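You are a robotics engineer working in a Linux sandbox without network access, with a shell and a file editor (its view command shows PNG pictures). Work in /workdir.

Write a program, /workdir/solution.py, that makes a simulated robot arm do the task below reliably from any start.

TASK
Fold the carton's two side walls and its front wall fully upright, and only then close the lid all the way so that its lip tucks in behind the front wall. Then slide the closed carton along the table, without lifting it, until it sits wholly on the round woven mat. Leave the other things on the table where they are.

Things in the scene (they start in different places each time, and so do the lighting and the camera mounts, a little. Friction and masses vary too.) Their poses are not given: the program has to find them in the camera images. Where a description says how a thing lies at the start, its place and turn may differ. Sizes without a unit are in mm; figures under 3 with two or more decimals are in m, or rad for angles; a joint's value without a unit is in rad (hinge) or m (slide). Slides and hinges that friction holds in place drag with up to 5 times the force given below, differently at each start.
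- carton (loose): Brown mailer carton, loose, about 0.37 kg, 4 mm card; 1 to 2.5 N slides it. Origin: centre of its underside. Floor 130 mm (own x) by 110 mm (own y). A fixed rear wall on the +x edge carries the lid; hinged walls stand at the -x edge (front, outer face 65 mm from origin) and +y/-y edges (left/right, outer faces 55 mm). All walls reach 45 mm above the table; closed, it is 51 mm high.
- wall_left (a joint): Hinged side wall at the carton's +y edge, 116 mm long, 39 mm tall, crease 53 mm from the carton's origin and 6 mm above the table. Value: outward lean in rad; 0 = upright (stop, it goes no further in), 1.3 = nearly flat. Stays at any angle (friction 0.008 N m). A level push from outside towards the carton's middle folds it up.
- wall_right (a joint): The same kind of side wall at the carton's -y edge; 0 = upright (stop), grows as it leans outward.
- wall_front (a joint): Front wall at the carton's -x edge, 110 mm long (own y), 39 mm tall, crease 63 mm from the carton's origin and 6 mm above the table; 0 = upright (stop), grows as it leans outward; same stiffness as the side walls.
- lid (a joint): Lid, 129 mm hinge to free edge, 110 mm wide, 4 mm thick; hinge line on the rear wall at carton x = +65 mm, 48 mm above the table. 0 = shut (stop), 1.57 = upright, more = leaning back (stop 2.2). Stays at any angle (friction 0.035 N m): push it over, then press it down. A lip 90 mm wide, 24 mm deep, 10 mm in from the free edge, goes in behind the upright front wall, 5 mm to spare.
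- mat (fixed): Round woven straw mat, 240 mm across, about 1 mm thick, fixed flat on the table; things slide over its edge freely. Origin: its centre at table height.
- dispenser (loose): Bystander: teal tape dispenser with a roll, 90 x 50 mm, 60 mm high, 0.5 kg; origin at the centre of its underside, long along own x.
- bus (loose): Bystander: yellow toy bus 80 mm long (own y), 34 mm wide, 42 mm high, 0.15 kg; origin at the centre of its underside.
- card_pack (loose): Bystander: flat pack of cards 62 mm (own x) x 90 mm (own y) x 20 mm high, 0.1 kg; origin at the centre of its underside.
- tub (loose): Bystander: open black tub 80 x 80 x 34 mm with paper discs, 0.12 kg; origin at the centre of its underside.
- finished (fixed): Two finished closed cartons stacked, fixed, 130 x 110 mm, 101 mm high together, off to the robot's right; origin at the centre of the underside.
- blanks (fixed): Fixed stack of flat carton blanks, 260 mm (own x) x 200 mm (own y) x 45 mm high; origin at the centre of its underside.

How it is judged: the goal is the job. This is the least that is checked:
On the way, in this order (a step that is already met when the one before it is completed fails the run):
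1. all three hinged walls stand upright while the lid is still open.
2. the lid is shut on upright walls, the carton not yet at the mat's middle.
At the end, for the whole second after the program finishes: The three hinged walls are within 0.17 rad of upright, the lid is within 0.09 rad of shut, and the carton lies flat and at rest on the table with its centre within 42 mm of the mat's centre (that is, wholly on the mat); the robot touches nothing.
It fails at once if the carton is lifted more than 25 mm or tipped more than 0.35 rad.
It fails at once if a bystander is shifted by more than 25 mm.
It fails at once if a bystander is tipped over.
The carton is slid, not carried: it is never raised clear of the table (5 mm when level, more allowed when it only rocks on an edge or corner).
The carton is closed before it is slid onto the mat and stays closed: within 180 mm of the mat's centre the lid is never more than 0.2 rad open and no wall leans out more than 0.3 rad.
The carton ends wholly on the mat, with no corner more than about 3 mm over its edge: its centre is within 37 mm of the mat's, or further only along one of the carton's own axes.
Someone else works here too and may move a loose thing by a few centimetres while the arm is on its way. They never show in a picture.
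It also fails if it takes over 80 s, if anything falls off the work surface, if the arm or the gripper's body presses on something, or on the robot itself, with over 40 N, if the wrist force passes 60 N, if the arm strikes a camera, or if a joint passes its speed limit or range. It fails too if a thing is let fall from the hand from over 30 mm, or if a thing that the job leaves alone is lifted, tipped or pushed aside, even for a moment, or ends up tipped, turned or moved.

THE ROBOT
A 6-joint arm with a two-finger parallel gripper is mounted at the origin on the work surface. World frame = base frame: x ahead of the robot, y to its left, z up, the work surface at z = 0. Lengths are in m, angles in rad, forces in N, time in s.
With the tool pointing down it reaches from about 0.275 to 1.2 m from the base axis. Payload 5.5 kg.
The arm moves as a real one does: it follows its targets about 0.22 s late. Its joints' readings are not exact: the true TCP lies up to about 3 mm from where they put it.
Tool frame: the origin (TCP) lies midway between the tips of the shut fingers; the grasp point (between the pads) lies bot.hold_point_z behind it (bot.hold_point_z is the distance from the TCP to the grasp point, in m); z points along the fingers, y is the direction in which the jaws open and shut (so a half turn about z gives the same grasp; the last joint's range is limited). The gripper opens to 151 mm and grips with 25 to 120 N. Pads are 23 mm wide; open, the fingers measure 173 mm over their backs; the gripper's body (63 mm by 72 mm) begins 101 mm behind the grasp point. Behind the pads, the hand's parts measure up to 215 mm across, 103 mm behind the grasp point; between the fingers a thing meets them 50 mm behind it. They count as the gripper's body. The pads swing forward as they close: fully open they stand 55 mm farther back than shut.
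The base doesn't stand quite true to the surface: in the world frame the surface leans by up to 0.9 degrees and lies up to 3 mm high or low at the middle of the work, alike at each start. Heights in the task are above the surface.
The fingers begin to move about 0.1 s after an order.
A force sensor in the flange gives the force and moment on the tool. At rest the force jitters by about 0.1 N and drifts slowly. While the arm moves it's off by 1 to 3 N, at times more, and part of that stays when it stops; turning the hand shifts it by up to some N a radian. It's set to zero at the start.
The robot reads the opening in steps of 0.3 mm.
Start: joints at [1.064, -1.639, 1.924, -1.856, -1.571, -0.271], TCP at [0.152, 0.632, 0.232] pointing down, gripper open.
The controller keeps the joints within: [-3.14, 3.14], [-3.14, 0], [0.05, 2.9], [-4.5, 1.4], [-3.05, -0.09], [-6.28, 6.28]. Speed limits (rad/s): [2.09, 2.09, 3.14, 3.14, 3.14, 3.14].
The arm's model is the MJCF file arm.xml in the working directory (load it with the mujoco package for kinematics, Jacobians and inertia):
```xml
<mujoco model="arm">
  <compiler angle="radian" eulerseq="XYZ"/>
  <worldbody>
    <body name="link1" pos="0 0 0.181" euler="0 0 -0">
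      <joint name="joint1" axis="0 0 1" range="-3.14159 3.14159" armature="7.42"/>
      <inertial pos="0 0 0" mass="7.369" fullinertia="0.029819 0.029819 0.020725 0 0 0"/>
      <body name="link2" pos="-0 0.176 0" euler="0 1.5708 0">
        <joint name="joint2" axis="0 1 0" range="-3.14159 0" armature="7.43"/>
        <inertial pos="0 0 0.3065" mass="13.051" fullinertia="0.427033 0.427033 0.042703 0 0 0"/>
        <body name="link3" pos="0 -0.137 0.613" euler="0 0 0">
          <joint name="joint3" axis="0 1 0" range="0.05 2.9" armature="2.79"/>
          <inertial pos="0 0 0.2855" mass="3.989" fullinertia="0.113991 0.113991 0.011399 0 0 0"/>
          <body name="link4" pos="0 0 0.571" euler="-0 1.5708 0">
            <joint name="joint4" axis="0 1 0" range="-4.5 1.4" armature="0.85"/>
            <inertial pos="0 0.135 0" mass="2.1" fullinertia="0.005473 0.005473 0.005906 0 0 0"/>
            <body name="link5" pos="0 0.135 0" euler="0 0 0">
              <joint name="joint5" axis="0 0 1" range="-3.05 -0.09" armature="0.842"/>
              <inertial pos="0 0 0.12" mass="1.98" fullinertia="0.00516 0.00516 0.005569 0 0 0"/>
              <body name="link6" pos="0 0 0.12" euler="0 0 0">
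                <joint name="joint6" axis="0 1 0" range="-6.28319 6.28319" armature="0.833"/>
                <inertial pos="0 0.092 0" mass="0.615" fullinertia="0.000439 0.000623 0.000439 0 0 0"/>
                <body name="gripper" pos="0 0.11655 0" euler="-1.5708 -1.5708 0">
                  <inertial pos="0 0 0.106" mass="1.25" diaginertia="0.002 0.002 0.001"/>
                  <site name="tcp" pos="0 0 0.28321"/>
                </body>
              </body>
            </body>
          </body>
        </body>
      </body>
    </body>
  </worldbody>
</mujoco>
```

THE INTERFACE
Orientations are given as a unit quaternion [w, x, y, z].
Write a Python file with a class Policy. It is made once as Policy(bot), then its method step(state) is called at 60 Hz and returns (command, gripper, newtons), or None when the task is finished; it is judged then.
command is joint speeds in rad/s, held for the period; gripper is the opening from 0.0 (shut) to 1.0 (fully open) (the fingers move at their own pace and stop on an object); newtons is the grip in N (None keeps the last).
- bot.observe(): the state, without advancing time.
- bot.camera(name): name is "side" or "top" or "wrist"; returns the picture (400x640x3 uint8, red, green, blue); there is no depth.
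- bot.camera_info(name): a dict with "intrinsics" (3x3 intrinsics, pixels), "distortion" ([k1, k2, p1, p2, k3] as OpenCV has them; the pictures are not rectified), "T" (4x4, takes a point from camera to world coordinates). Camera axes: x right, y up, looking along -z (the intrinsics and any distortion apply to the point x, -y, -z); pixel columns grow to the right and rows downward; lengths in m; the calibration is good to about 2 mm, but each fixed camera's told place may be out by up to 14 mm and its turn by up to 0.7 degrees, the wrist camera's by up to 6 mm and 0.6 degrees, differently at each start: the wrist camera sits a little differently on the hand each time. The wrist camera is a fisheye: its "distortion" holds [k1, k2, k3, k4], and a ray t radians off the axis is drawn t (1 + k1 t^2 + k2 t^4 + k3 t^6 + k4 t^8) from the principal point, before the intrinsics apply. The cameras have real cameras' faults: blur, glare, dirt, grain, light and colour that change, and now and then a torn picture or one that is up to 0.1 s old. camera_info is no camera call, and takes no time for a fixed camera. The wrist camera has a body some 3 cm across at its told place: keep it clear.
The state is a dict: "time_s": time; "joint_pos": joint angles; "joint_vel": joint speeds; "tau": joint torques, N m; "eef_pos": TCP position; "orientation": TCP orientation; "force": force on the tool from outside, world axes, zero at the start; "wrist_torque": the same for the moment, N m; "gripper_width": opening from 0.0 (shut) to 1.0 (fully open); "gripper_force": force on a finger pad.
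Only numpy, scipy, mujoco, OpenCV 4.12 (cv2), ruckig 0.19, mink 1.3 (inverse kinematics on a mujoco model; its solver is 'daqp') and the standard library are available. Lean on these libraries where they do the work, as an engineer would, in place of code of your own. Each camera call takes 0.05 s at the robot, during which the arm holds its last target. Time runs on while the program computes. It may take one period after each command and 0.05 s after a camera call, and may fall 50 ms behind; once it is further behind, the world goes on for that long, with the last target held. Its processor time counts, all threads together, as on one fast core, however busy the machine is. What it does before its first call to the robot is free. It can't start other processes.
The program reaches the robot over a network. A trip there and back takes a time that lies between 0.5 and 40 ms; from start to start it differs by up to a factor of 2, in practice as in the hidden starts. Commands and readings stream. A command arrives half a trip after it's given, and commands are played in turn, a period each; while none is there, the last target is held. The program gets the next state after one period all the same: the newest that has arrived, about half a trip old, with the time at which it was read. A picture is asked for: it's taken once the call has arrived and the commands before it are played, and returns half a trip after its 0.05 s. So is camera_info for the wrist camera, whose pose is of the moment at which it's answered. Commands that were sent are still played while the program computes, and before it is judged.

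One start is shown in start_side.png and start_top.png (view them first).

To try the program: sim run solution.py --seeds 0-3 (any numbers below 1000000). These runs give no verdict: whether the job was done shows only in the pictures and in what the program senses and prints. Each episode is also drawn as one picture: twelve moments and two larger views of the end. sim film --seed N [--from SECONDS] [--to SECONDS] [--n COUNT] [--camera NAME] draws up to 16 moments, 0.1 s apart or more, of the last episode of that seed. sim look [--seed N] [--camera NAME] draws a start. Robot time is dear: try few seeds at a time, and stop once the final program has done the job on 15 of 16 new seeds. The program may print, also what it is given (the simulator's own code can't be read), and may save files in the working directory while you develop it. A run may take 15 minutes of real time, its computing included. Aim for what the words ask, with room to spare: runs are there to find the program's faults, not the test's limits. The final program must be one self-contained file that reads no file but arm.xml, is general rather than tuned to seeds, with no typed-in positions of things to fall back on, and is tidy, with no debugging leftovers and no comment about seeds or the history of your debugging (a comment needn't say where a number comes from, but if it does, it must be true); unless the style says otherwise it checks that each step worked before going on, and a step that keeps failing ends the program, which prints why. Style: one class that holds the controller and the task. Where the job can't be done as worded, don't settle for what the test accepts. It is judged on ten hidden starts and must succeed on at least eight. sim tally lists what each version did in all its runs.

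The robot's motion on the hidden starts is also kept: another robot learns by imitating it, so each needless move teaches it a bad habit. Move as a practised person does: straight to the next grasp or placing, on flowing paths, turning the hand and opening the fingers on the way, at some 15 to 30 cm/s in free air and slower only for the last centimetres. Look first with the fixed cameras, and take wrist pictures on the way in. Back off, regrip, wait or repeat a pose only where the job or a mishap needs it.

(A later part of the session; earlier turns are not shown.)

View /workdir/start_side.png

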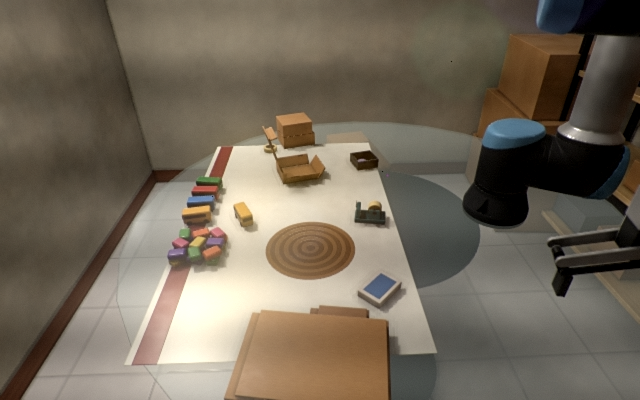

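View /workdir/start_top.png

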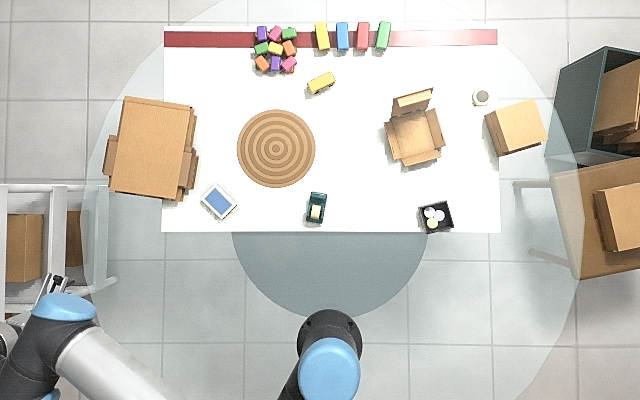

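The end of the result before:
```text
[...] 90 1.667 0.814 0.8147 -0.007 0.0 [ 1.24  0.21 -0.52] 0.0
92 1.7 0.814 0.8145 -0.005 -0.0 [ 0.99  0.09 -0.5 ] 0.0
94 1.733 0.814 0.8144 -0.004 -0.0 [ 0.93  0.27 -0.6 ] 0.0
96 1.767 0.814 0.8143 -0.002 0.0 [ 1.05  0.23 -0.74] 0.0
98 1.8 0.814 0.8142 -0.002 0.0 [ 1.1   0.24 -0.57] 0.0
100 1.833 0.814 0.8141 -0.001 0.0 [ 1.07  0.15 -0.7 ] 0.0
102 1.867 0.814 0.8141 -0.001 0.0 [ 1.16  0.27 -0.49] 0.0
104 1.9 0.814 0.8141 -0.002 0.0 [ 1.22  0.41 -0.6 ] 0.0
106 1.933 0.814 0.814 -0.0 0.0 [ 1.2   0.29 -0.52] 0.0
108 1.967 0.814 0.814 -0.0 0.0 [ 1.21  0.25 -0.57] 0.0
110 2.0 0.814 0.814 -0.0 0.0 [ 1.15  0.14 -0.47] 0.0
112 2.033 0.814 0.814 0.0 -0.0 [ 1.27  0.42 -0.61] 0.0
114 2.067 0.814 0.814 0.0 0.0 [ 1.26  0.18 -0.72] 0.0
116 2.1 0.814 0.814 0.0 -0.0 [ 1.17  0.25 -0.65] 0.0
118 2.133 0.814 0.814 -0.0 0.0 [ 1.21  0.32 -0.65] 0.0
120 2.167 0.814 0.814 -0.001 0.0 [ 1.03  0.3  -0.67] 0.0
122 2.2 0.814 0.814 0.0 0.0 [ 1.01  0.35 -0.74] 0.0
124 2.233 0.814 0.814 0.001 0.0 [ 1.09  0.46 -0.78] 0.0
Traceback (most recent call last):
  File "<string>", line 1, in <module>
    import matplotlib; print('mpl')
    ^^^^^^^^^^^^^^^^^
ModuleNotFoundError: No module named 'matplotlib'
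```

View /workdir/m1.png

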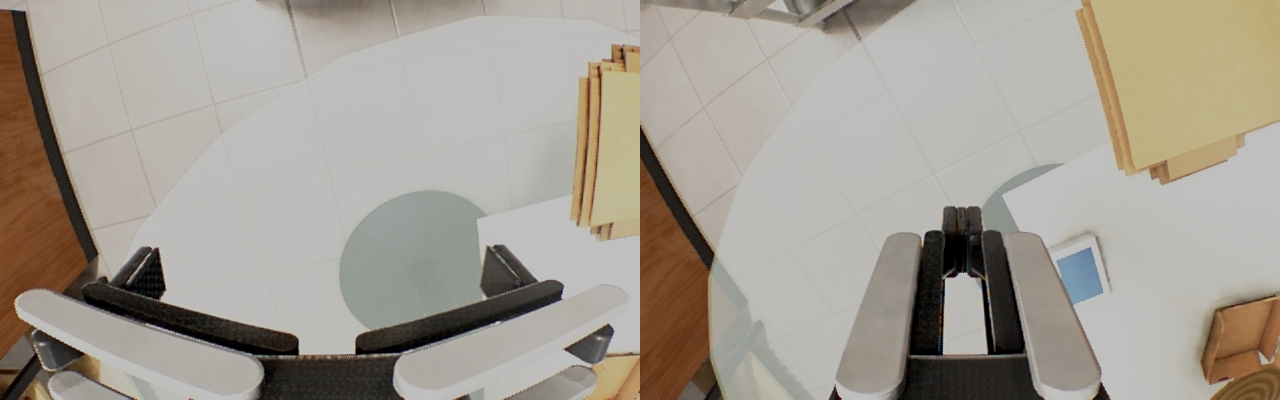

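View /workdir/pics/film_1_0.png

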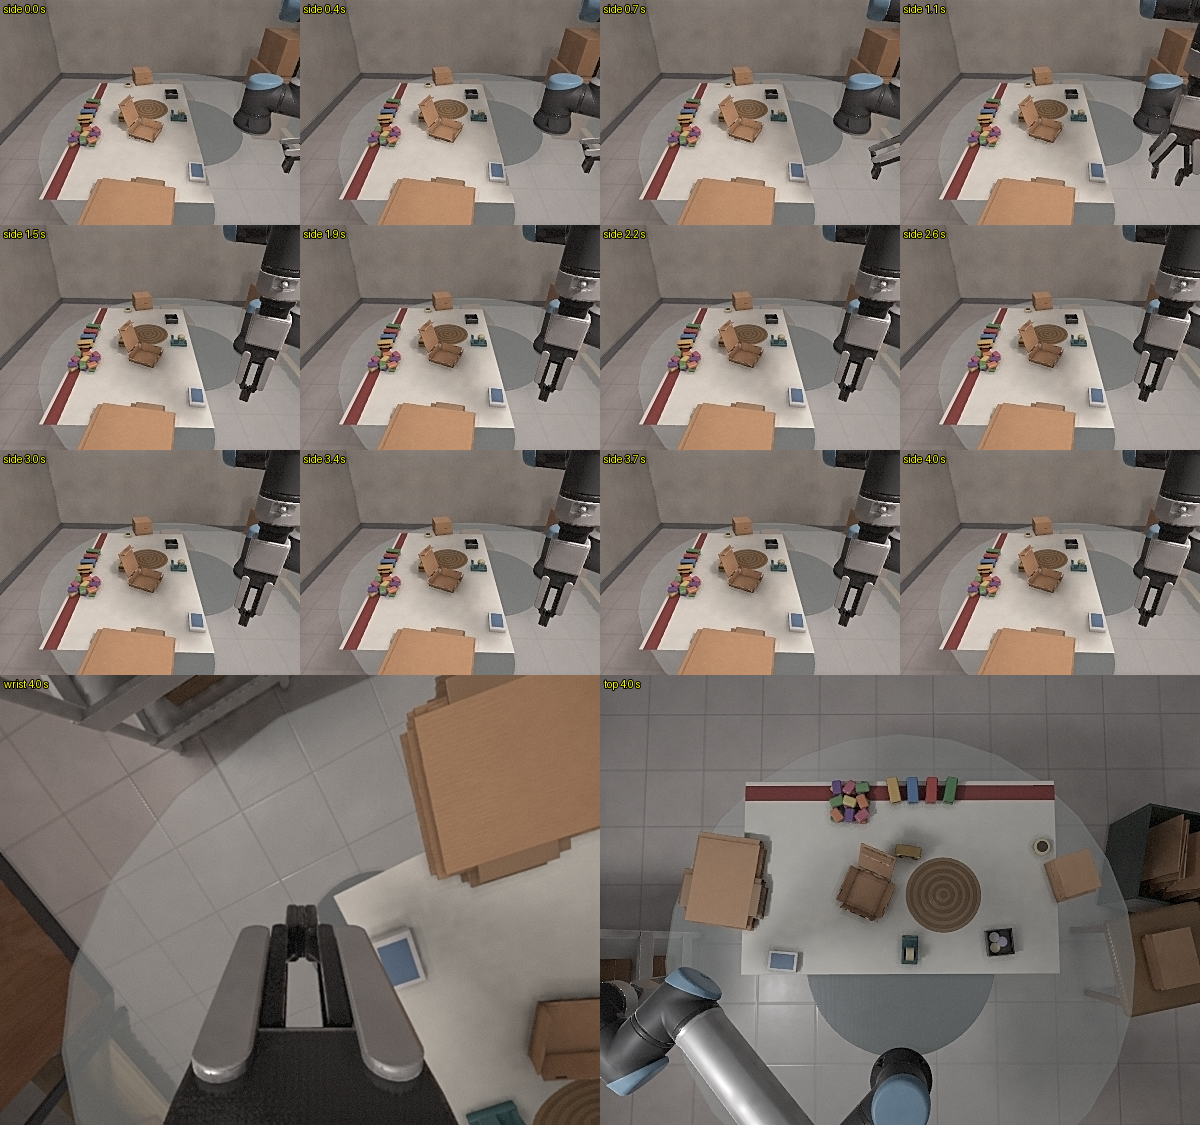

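```bash
cd /workdir; cat > dev/snap.py <<'E'
import pickle
class Policy:
    def __init__(s,bot): s.b=bot
    def step(s,st):
        d={n:(s.b.camera(n),s.b.camera_info(n)) for n in('top','side','wrist')}
        d['st']=st
        k='%06d'%(int(abs(d['top'][1]['T'][0,3])*1e9)%1000000)
        pickle.dump(d,open(f'dev/data/snap_{k}.pkl','wb')); print('KEY',k)
E
sim run dev/snap.py --seeds 8-28 > dev/snap.log; python - <<'E'
import re,os
t=open('dev/snap.log').read()
for s,k in re.findall(r'seed (\d+): ran.*?KEY (\d+)',t,re.S): os.rename(f'dev/data/snap_{k}.pkl',f'dev/data/s{s}.pkl')
E
tail -5 dev/snap.log; ls dev/data; python -c "
import pickle,cv2,numpy as np
np.set_printoptions(precision=4,suppress=True)
D=[pickle.load(open(f'dev/data/s{s}.pkl','rb')) for s in range(8,29)]
for d in D[:8]: print(d['top'][1]['T'][:3,3],d['side'][1]['T'][:3,3],d['wrist'][1]['T'][:3,3],d['wrist'][1]['T'][:3,2],d['st']['eef_pos'])
I=[d['side'][0][90:330,130:460,::-1] for d in D[:20]]
cv2.imwrite('m1.png',np.vstack([np.hstack(I[5*k:5*k+5]) for k in range(4)]))
C={15:(170,160),18:(235,150),20:(235,165),28:(102,175),13:(285,165),21:(150,120)}
I=[cv2.resize(D[s-8]['top'][0][20+y-60:20+y+70,130+x-65:130+x+65,::-1],None,fx=4,fy=4,interpolation=cv2.INTER_CUBIC) for s,(x,y) in C.items()]
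cv2.imwrite('m2.png',np.vstack([np.hstack(I[:3]),np.hstack(I[3:])]))
"
```

View /workdir/m1.png

View /workdir/m2.png

```text
seed 28: ran (1.47 s)
  peaks (forces smoothed over 0.04 s; joint_speed as a share of its limit): {'wrist_N': 0.03, 'joint_speed': 0.0}
  printed:
    KEY 388738
21 run
p0.pkl
s10.pkl
s11.pkl
s12.pkl
s13.pkl
s14.pkl
s15.pkl
s16.pkl
s17.pkl
s18.pkl
s19.pkl
s20.pkl
s21.pkl
s22.pkl
s23.pkl
s24.pkl
s25.pkl
s26.pkl
s27.pkl
s28.pkl
s8.pkl
s9.pkl
[0.4427 0.02   1.4968] [0.561  0.9715 0.7066] [0.1732 0.7169 0.4551] [0.0761 0.3147 0.9461] [0.1519 0.632  0.232 ]
[0.4263 0.0191 1.5028] [0.5604 0.9934 0.6824] [0.1732 0.7169 0.4551] [0.0761 0.3147 0.9461] [0.1519 0.632  0.232 ]
[0.4483 0.0008 1.5061] [0.565  1.     0.7068] [0.1732 0.7169 0.4551] [0.0761 0.3147 0.9461] [0.1519 0.632  0.232 ]
[0.4135 0.007  1.5079] [0.5582 0.9715 0.7137] [0.1732 0.7169 0.4551] [0.0761 0.3147 0.9461] [0.1519 0.632  0.232 ]
[0.4263 0.0229 1.488 ] [0.5288 0.9979 0.701 ] [0.1732 0.7169 0.4551] [0.0761 0.3147 0.9461] [0.1519 0.632  0.232 ]
[0.445  0.0153 1.5074] [0.5351 0.9809 0.7003] [0.1732 0.7169 0.4551] [0.0761 0.3147 0.9461] [0.1519 0.632  0.232 ]
[0.4409 0.022  1.4958] [0.5389 0.9716 0.6814] [0.1732 0.7169 0.4551] [0.0761 0.3147 0.9461] [0.1519 0.632  0.232 ]
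[0.4227 0.0183 1.5054] [0.5429 0.9904 0.6943] [0.1732 0.7169 0.4551] [0.0761 0.3147 0.9461] [0.1519 0.632  0.232 ]
```

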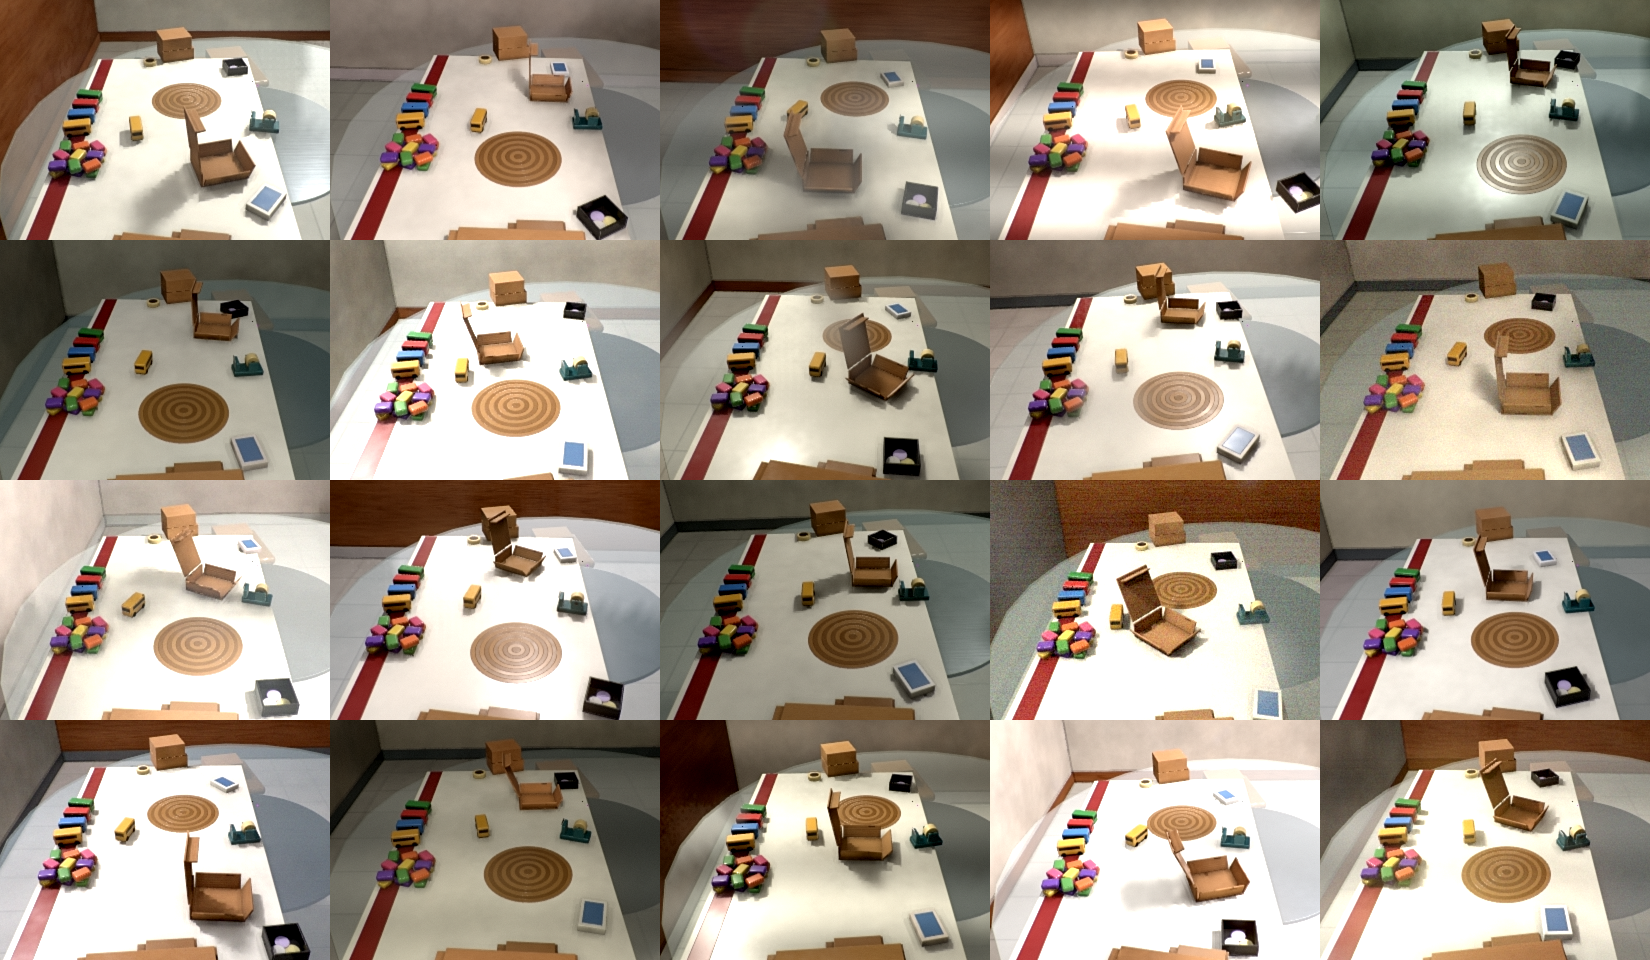

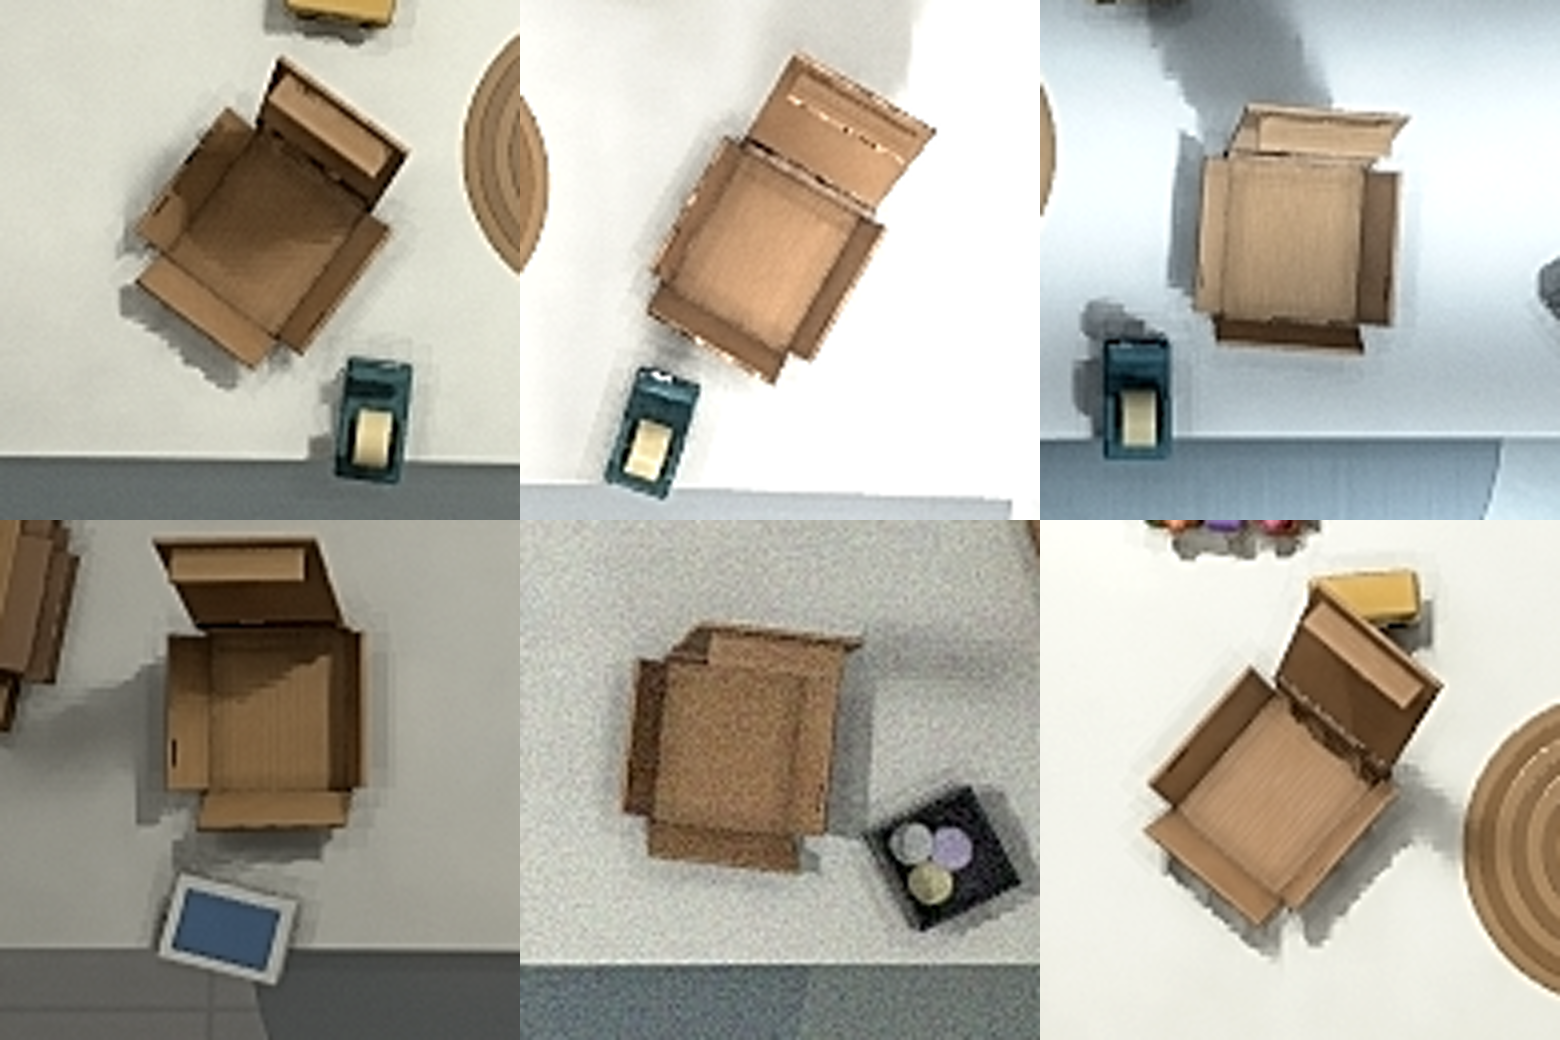

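```bash
cd /workdir; cat > dev/t1.py <<'E'
import pickle,cv2,numpy as np
out=[]
for s in range(8,28):
    d=pickle.load(open(f'dev/data/s{s}.pkl','rb'))
    im=cv2.GaussianBlur(d['top'][0].astype(np.float32),(0,0),1.0)[40:270,140:540]
    px=im[::4,::4].reshape(-1,3); l=px.min(1); w=np.median(px[l>=np.median(l)],0)
    n=im/w
    warm=(n[...,0]-n[...,2])/(n[...,0]+n[...,2]+.02)
    hsv=cv2.cvtColor(n,cv2.COLOR_RGB2HSV)
    m=(warm>.1)&(hsv[...,0]>12)&(hsv[...,0]<50)
    print(s,w.round(),np.percentile(warm[m],[10,50,90]).round(2),np.percentile(hsv[...,0][m],[10,50,90]).round())
    v=cv2.applyColorMap(np.clip(warm*255+128,0,255).astype(np.uint8),cv2.COLORMAP_JET)
    out.append(v)
cv2.imwrite('m1.png',np.vstack([np.hstack(out[4*k:4*k+4]) for k in range(5)]))
E
python dev/t1.py
```

View /workdir/m1.png

```text
8 [160. 155. 143.] [0.21 0.32 0.42] [28. 30. 34.]
9 [255. 255. 255.] [0.16 0.24 0.28] [29. 33. 44.]
10 [203. 205. 201.] [0.2  0.28 0.33] [26. 27. 30.]
11 [255. 255. 255.] [0.13 0.18 0.23] [30. 34. 45.]
12 [237. 236. 227.] [0.2  0.26 0.34] [26. 28. 31.]
13 [196. 197. 187.] [0.17 0.23 0.28] [25. 28. 31.]
14 [245. 246. 240.] [0.16 0.23 0.27] [27. 29. 31.]
15 [220. 220. 205.] [0.16 0.25 0.34] [27. 29. 30.]
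16 [226. 223. 207.] [0.2  0.27 0.32] [29. 31. 33.]
17 [213. 213. 203.] [0.2  0.26 0.32] [29. 30. 31.]
18 [255. 255. 255.] [0.2  0.25 0.29] [28. 30. 32.]
19 [203. 202. 190.] [0.19 0.26 0.31] [29. 30. 32.]
20 [196. 210. 217.] [0.18 0.24 0.28] [27. 29. 30.]
21 [234. 234. 222.] [0.19 0.25 0.3 ] [27. 28. 31.]
22 [216. 213. 204.] [0.19 0.24 0.32] [27. 29. 30.]
23 [227. 221. 198.] [0.15 0.25 0.37] [25. 29. 37.]
24 [184. 176. 154.] [0.19 0.3  0.38] [25. 27. 31.]
25 [216. 213. 203.] [0.18 0.23 0.3 ] [27. 30. 32.]
26 [167. 181. 192.] [0.19 0.25 0.31] [26. 27. 29.]
27 [224. 225. 205.] [0.21 0.29 0.39] [26. 28. 32.]
```

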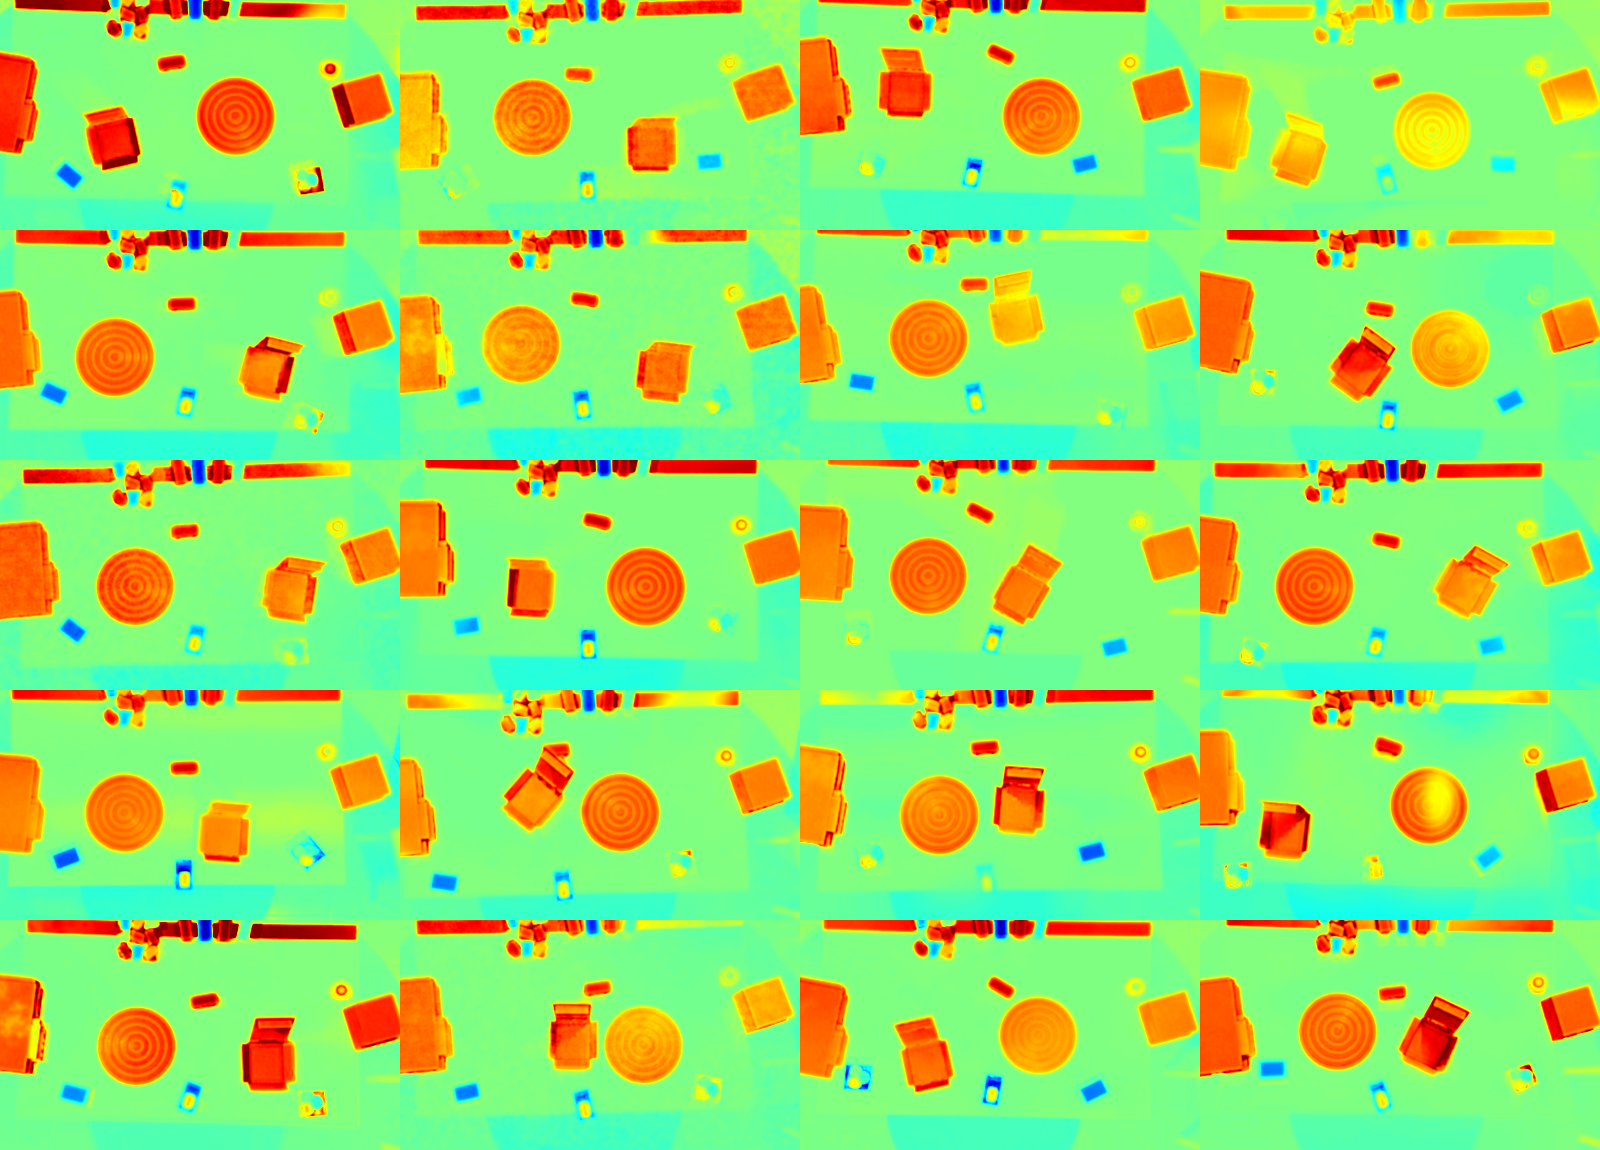

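```bash
cd /workdir; cat > dev/vis.py <<'E'
from types import SimpleNamespace
import cv2, numpy as np
from scipy.ndimage import map_coordinates, maximum_filter
from scipy.optimize import least_squares
cv2.setNumThreads(1)
MAT_RADIUS=0.120
# plates: name, low corner, high corner in the plate's own frame
PLATES = np.array([
    [[-65, -55, 0], [65, 55, 5]],      # floor
    [[61, -55, 0], [65, 55, 45]],      # rear wall
    [[-58, -2, 0], [58, 2, 39]],       # left
    [[-58, -2, 0], [58, 2, 39]],       # right
    [[-2, -55, 0], [2, 55, 39]],       # front
    [[-129, -55, -2], [0, 55, 2]],     # lid
    [[-121, -45, -26], [-117, 45, -2]],  # lip
]) / 1000
HINGES = np.array([[0,0,0],[0,0,0],[0,53,6],[0,-53,6],[-63,0,6],[65,0,48],[65,0,48]])/1000
BITS = np.array([[i & 1, i >> 1 & 1, i >> 2] for i in range(8)])
CORNERS = PLATES[:, None, 0] + BITS * (PLATES[:, 1] - PLATES[:, 0])[:, None]
EDGES = np.array([(i, i | b) for i in range(8) for b in (1, 2, 4) if not i & b])

def rot(axis, a):
    return cv2.Rodrigues(np.eye(3)[axis]*a)[0]

def carton_corners(c):
    x,y,yaw,left,right,front,lid=c[:7]
    L=rot(1,lid)
    R=np.array([np.eye(3),np.eye(3),rot(0,-left),rot(0,right),rot(1,-front),L,L])
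    local=CORNERS@R.transpose(0,2,1)+HINGES[:,None]
    return local@rot(2,yaw).T+[x,y,0]

def project(v,P):
    p=(P-v.pos)@v.M.T
    return p[...,:2]/p[...,2:]

def on_plane(v,uv,z=0.):
    uv=np.asarray(uv,float)
    ray=np.concatenate([uv,np.ones_like(uv[...,:1])],-1)@np.linalg.inv(v.M).T
    return (v.pos+ray*(z-v.pos[2])/ray[...,2:])[...,:2]

def rectifier(info,fisheye):
    K=np.array(info['intrinsics'],float); D=np.array(info['distortion'],float)
    K2=K.copy(); size=(640,400)
    if fisheye:
        size=(840,480); K2[:2,2]=420,240
        maps=cv2.fisheye.initUndistortRectifyMap(K,D[:4],np.eye(3),K2,size,cv2.CV_16SC2)
    else:
        maps=cv2.initUndistortRectifyMap(K,D,None,K2,size,cv2.CV_16SC2)
    valid=cv2.remap(np.ones((400,640),np.uint8),*maps,cv2.INTER_NEAREST)
    return SimpleNamespace(K=K2,maps=maps,valid=cv2.erode(valid,np.ones((5,5)))>0)

def make_view(img,lens,T):
    rgb=cv2.GaussianBlur(cv2.remap(img,*lens.maps,cv2.INTER_LINEAR,borderMode=cv2.BORDER_REPLICATE).astype(np.float32),(0,0),0.9)
    v=SimpleNamespace(pos=T[:3,3],M=lens.K@np.diag([1,-1,-1])@T[:3,:3].T,valid=lens.valid)
    h,w=rgb.shape[:2]
    grid=np.stack(np.meshgrid(np.arange(0,w,8),np.arange(0,h,8)),-1)
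    xy=on_plane(v,grid)
    px=rgb[::8,::8][in_work(xy)&lens.valid[::8,::8]]
    l=px.min(1); white=np.median(px[l>=np.percentile(l,60)],0)
    v.rgb=rgb*(1/white).astype(np.float32)
    r,b=v.rgb[...,0],v.rgb[...,2]
    v.warm=(r-b)/(r+b+0.04)
    return v

def in_work(xy):
    return (xy[...,0]>.3)&(xy[...,0]<.85)&(abs(xy[...,1])<.52)

def silhouette(uv,shape,scale=1):
    m=np.zeros(shape,np.uint8)
    for p in uv: cv2.fillConvexPoly(m,cv2.convexHull(np.round(p*scale*16).astype(np.int32)),1,shift=4)
    return m

def outline(v,c,n=9):
    """points on outline: as weights of corners, outward normals"""
    uv=project(v,carton_corners(c))
    lo=uv.min((0,1))-8; S=2
    size=((uv.max((0,1))-lo+8)*S).astype(int)
    m=silhouette(uv-lo,size[::-1],S)
    ia=(np.arange(7)[:,None]*8+EDGES[:,0]).ravel(); ib=(np.arange(7)[:,None]*8+EDGES[:,1]).ravel()
    C=CORNERS.reshape(-1,3); cnt=np.round(np.linalg.norm(C[ia]-C[ib],axis=1)/.008).astype(int)
    a,b=np.repeat(ia,cnt),np.repeat(ib,cnt); f=np.concatenate([(np.arange(k)+.5)/k for k in cnt if k])[:,None]
    flat=uv.reshape(-1,2); p=flat[a]*(1-f)+flat[b]*f
    d=flat[b]-flat[a]; nrm=d[:,::-1]*[1,-1]/(np.linalg.norm(d,axis=1,keepdims=True)+1e-9)
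    nrm*=np.sign(((p-uv.mean(1)[a//8])*nrm).sum(1,keepdims=True))
    def at(q):
        i=np.round((q-lo)*S).astype(int); return m[i[:,1],i[:,0]]
    keep=(at(p+.8*nrm)==0)&(at(p+3*nrm)==0)&(np.linalg.norm(d,axis=1)>2)
    return a[keep],b[keep],f[keep],p[keep],nrm[keep]

def find_edges(v,p,nrm,reach):
    s=np.arange(-reach-2,reach+3.)
    q=(p[:,None]+s[:,None]*nrm[:,None]).astype(np.float32)
    prof=np.clip(cv2.remap(v.warm,q,None,cv2.INTER_LINEAR),-0.02,0.22)
    ok=cv2.remap(v.valid.view(np.uint8),q,None,cv2.INTER_NEAREST).all(1)
    drop=prof[:,:-2]-prof[:,2:]
    k=1+np.argmax((drop*(1-.4*(s[1:-1]/reach)**2))[:,1:-1],1); i=np.arange(len(p))
    l,m,r=drop[i,k-1],drop[i,k],drop[i,k+1]
    off=s[k+1]+np.clip(.5*(l-r)/np.minimum(l-2*m+r,-1e-6),-1,1)
    return p+off[:,None]*nrm, ok&(m>.025), ok

def fit_carton(v,c0,sigma,reaches,start=None):
    c=np.array(c0 if start is None else start,float)
    for reach in reaches:
        a,b,f,p,nrm=outline(v,c)
        e,good,ok=find_edges(v,p,nrm,reach)
        a,b,f,e,nrm=a[good],b[good],f[good],e[good],nrm[good]
        def miss(c):
            uv=project(v,carton_corners(c)).reshape(-1,2)
            return ((uv[a]*(1-f)+uv[b]*f-e)*nrm).sum(1)
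        J=np.array([miss(c+d)-miss(c) for d in np.eye(7)*1e-4]).T/1e-4; r0=miss(c)
        k=reach/4
        sol=least_squares(lambda d:np.r_[r0+J@d,(c+d-c0)/sigma],np.zeros(7),lambda d:np.vstack([J,np.diag(1/sigma)]),loss='soft_l1' if 0 else 'cauchy',f_scale=max(k,.7),x_scale=sigma,max_nfev=8)
        c=c+sol.x
    return c,(abs(miss(c))<1.5).sum()/max(ok.sum(),1),ok.mean()

def fit_mat(v,xy,reaches):
    t=np.linspace(0,2*np.pi,90,endpoint=False); ring=np.c_[np.cos(t),np.sin(t),0*t]*MAT_RADIUS
    for reach in reaches:
        p=project(v,ring+[*xy,0]); d=project(v,ring*1.01+[*xy,0])-p
        e,good,ok=find_edges(v,p,d/np.linalg.norm(d,axis=1,keepdims=True),reach)
        w=on_plane(v,e[good])
        if len(w)<10: return xy,0
        sol=least_squares(lambda c:np.linalg.norm(w-c,axis=1)-MAT_RADIUS,xy,loss='cauchy',f_scale=.002,max_nfev=10); xy=sol.x
    return xy,(abs(sol.fun)<.005).sum()/len(t)

def overlap(v,c):
    uv=project(v,carton_corners(c)); h,w=v.warm.shape
    lo=np.clip(uv.min((0,1))-8,0,[w-2,h-2]).astype(int); hi=np.clip(uv.max((0,1))+8,lo+1,[w,h]).astype(int)
    b=np.clip(v.warm[lo[1]:hi[1],lo[0]:hi[0]]/.15,0,1)
    m=silhouette(uv-lo,b.shape); band=cv2.dilate(m,np.ones((9,9)))-m
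    return cv2.mean(b,m)[0]-cv2.mean(b,band)[0]

def survey(top,side):
    brown=cv2.morphologyEx((top.warm>.09).view(np.uint8),cv2.MORPH_CLOSE,np.ones((3,3)))
    depth=cv2.GaussianBlur(cv2.distanceTransform(brown,cv2.DIST_L2,5),(0,0),2)
    r,c=np.nonzero((depth==maximum_filter(depth,21))&(depth>10))
    spots=on_plane(top,np.c_[c,r]); spots=spots[in_work(spots)]
    mats=[fit_mat(top,s,(10,4)) for s in spots]
    mat,q=max(mats,key=lambda m:m[1])
    tries=[]
    for s in spots:
        if np.linalg.norm(s-mat)<MAT_RADIUS: continue
        for yaw in np.arange(-np.pi,np.pi,np.pi/12):
            c=np.r_[s,yaw,.8,.8,.8,1.8]; tries.append((overlap(top,c)+overlap(side,c),c))
    tries.sort(key=lambda t:-t[0])
    sig=np.array([.03,.03,.3,.2,.2,.2,.2])
    fits=[fit_carton(top,c,sig,(8,5,3)) for _,c in tries[:5]]
    sc=[f[1]+overlap(top,f[0])+overlap(side,f[0]) for f in fits]
    return fits[int(np.argmax(sc))],(mat,q),np.round(sc,2),np.round([f[0][2] for f in fits],2)

def draw(v,c,mat=None,z=1):
    im=np.clip(v.rgb[...,::-1]*200,0,255).astype(np.uint8); im=cv2.resize(im,None,fx=z,fy=z,interpolation=cv2.INTER_CUBIC)
    a,b,f,p,n=outline(v,c)
    for q in p: cv2.circle(im,tuple(np.round((q+.5)*z-.5).astype(int)),1,(255,0,0),-1)
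    if mat is not None:
        t=np.linspace(0,6.28,50)
        for q in project(v,np.c_[np.cos(t),np.sin(t),0*t]*.12+[*mat,0]): cv2.circle(im,tuple(np.round((q+.5)*z-.5).astype(int)),1,(0,0,255),-1)
    return im
E
cat > dev/t2.py <<'E'
import pickle,time
from vis import *
np.set_printoptions(precision=3,suppress=True,linewidth=170)
out=[]
for s in range(8,29):
    d=pickle.load(open(f'data/s{s}.pkl','rb'))
    t=time.time()
    top,side=[make_view(d[n][0],rectifier(d[n][1],False),d[n][1]['T']) for n in('top','side')]
    (c,q,_),(mat,qm),sc,ys=survey(top,side)
    print(s,c,round(q,2),mat,round(qm,2),sc,ys,round(time.time()-t,2))
    u=project(top,np.r_[c[:2],.05]).astype(int)*3
    out.append(draw(top,c,mat,3)[u[1]-170:u[1]+130,u[0]-150:u[0]+150])
cv2.imwrite('../m1.png',np.vstack([np.hstack(out[5*k:5*k+5]) for k in range(4)]))
E
cd dev; python t2.py
```

View /workdir/m1.png

```text
8 [ 0.49   0.177 -2.89   0.284  0.718  1.272  1.681] 0.73 [ 0.573 -0.181] 1.0 [1.92 1.74 1.63 1.6  1.86] [-2.89 -2.75  1.83  1.86 -2.89] 0.2
9 [ 0.477 -0.212 -3.171  0.06   0.912  0.899  1.557] 0.58 [0.588 0.156] 1.0 [1.51 1.28 1.23 1.51 0.98] [ 3.09  2.74  2.64 -3.17  2.35] 0.15
10 [ 0.613  0.226 -0.02   0.68   0.613  0.394  1.832] 1.0 [ 0.548 -0.186] 1.0 [2.33 2.32 1.4  1.21 2.32] [-0.02 -0.02 -0.49  0.37 -0.02] 0.15
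11 [ 0.448  0.274  2.788  0.815 -0.299  1.783  0.315] 0.61 [ 0.513 -0.136] 1.0 [1.54 1.49 1.63 1.26 1.34] [ 2.83 -3.44  2.79  1.27 -2.97] 0.17
12 [ 0.497 -0.25  -0.251  0.696  0.235  0.516  1.645] 1.0 [0.539 0.207] 1.0 [2.29 1.8  2.3  1.77 1.66] [-0.25  2.88 -0.25  2.82  0.5 ] 0.16
13 [ 0.493 -0.229  2.97   0.364  0.739  0.802  1.709] 0.58 [0.588 0.201] 1.0 [1.74 1.41 1.49 1.4  1.71] [ 2.97  2.22  2.4   2.6  -3.29] 0.15
14 [ 0.634 -0.095  0.233  0.61   0.472  0.391  1.855] 0.99 [0.566 0.167] 1.0 [2.36 2.35 2.36 1.47 1.8 ] [ 0.23  0.23  0.23 -0.12  1.83] 0.17
15 [ 0.488  0.086 -0.622  0.677  0.576  0.684  1.839] 1.0 [ 0.554 -0.183] 1.0 [2.3  2.3  1.39 1.4  1.68] [-0.62 -0.62 -0.9  -1.07  2.53] 0.18
16 [ 0.518 -0.317 -0.19   0.694  0.331  0.574  1.649] 0.99 [0.546 0.148] 1.0 [2.18 1.67 1.45 2.17 1.51] [-0.19  2.93  0.76 -0.19  0.62] 0.16
17 [ 0.5    0.183 -3.126  0.408  0.315  0.719  1.667] 0.7 [ 0.516 -0.159] 1.0 [1.37 1.48 1.88 1.62 1.72] [ 1.15  0.85 -3.13  1.53  1.53] 0.14
18 [ 0.505 -0.094 -0.5    0.3    0.348  0.559  1.947] 1.0 [0.547 0.189] 1.0 [2.33 2.18 2.31 1.66 0.84] [-0.5  -0.51 -0.5   1.09  0.37] 0.15
19 [ 0.553 -0.245 -0.515  0.753  0.53   0.536  1.755] 0.98 [0.555 0.209] 1.0 [2.28 2.27 2.28 1.86 1.74] [-0.52 -0.51 -0.52  1.13  2.6 ] 0.16
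20 [ 0.465 -0.15  -0.061  0.504  0.505  0.404  1.704] 0.98 [0.533 0.149] 1.0 [2.02 2.14 2.14 1.36 2.  ] [ 3.04 -0.06 -0.06 -0.63 -3.24] 0.16
21 [ 0.616  0.139 -0.722  0.568  0.451  0.625  2.014] 0.95 [ 0.571 -0.119] 1.0 [1.96 1.62 1.96 1.26 1.4 ] [-0.72 -0.75 -0.72 -0.97  2.44] 0.16
22 [ 0.556 -0.096 -0.093  0.498  0.521  0.375  1.79 ] 1.0 [0.54  0.141] 1.0 [2.54 2.54 1.43 2.11 1.44] [-0.09 -0.09  0.27 -0.08 -0.24] 0.15
23 [ 0.474  0.281 -0.091  0.479  0.438  0.497  1.617] 0.95 [ 0.557 -0.15 ] 1.0 [2.46 1.62 1.5  1.88 1.44] [-0.09 -2.93 -0.53 -3.21  1.59] 0.14
24 [ 0.487 -0.215  0.043  0.622  0.669  0.491  1.982] 0.95 [0.527 0.176] 1.0 [1.57 1.49 1.41 2.01 1.3 ] [ 3.16 -3.09  2.67  0.04  0.52] 0.15
25 [ 0.526  0.026 -0.033  0.337  0.519  0.714  1.742] 1.0 [ 0.507 -0.188] 1.0 [2.21 2.21 1.34 1.64 2.21] [-0.03 -0.03 -0.43 -3.17 -0.03] 0.15
26 [0.461 0.181 0.225 0.274 0.468 0.412 1.968] 0.98 [ 0.546 -0.154] 0.67 [1.31 1.39 1.82 2.17 1.03] [ 2.87 -2.96 -2.88  0.22  2.73] 0.17
27 [ 0.535 -0.133 -0.433  0.63   0.489  0.417  1.954] 0.94 [0.57  0.144] 1.0 [2.02 2.04 2.01 1.67 1.2 ] [-0.42 -0.43 -0.42  1.16 -0.82] 0.16
28 [0.489 0.29  0.029 0.631 0.413 0.709 1.938] 0.99 [ 0.521 -0.163] 1.0 [2.32 1.17 2.31 1.36 1.13] [0.03 1.3  0.03 1.61 1.27] 0.17
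```

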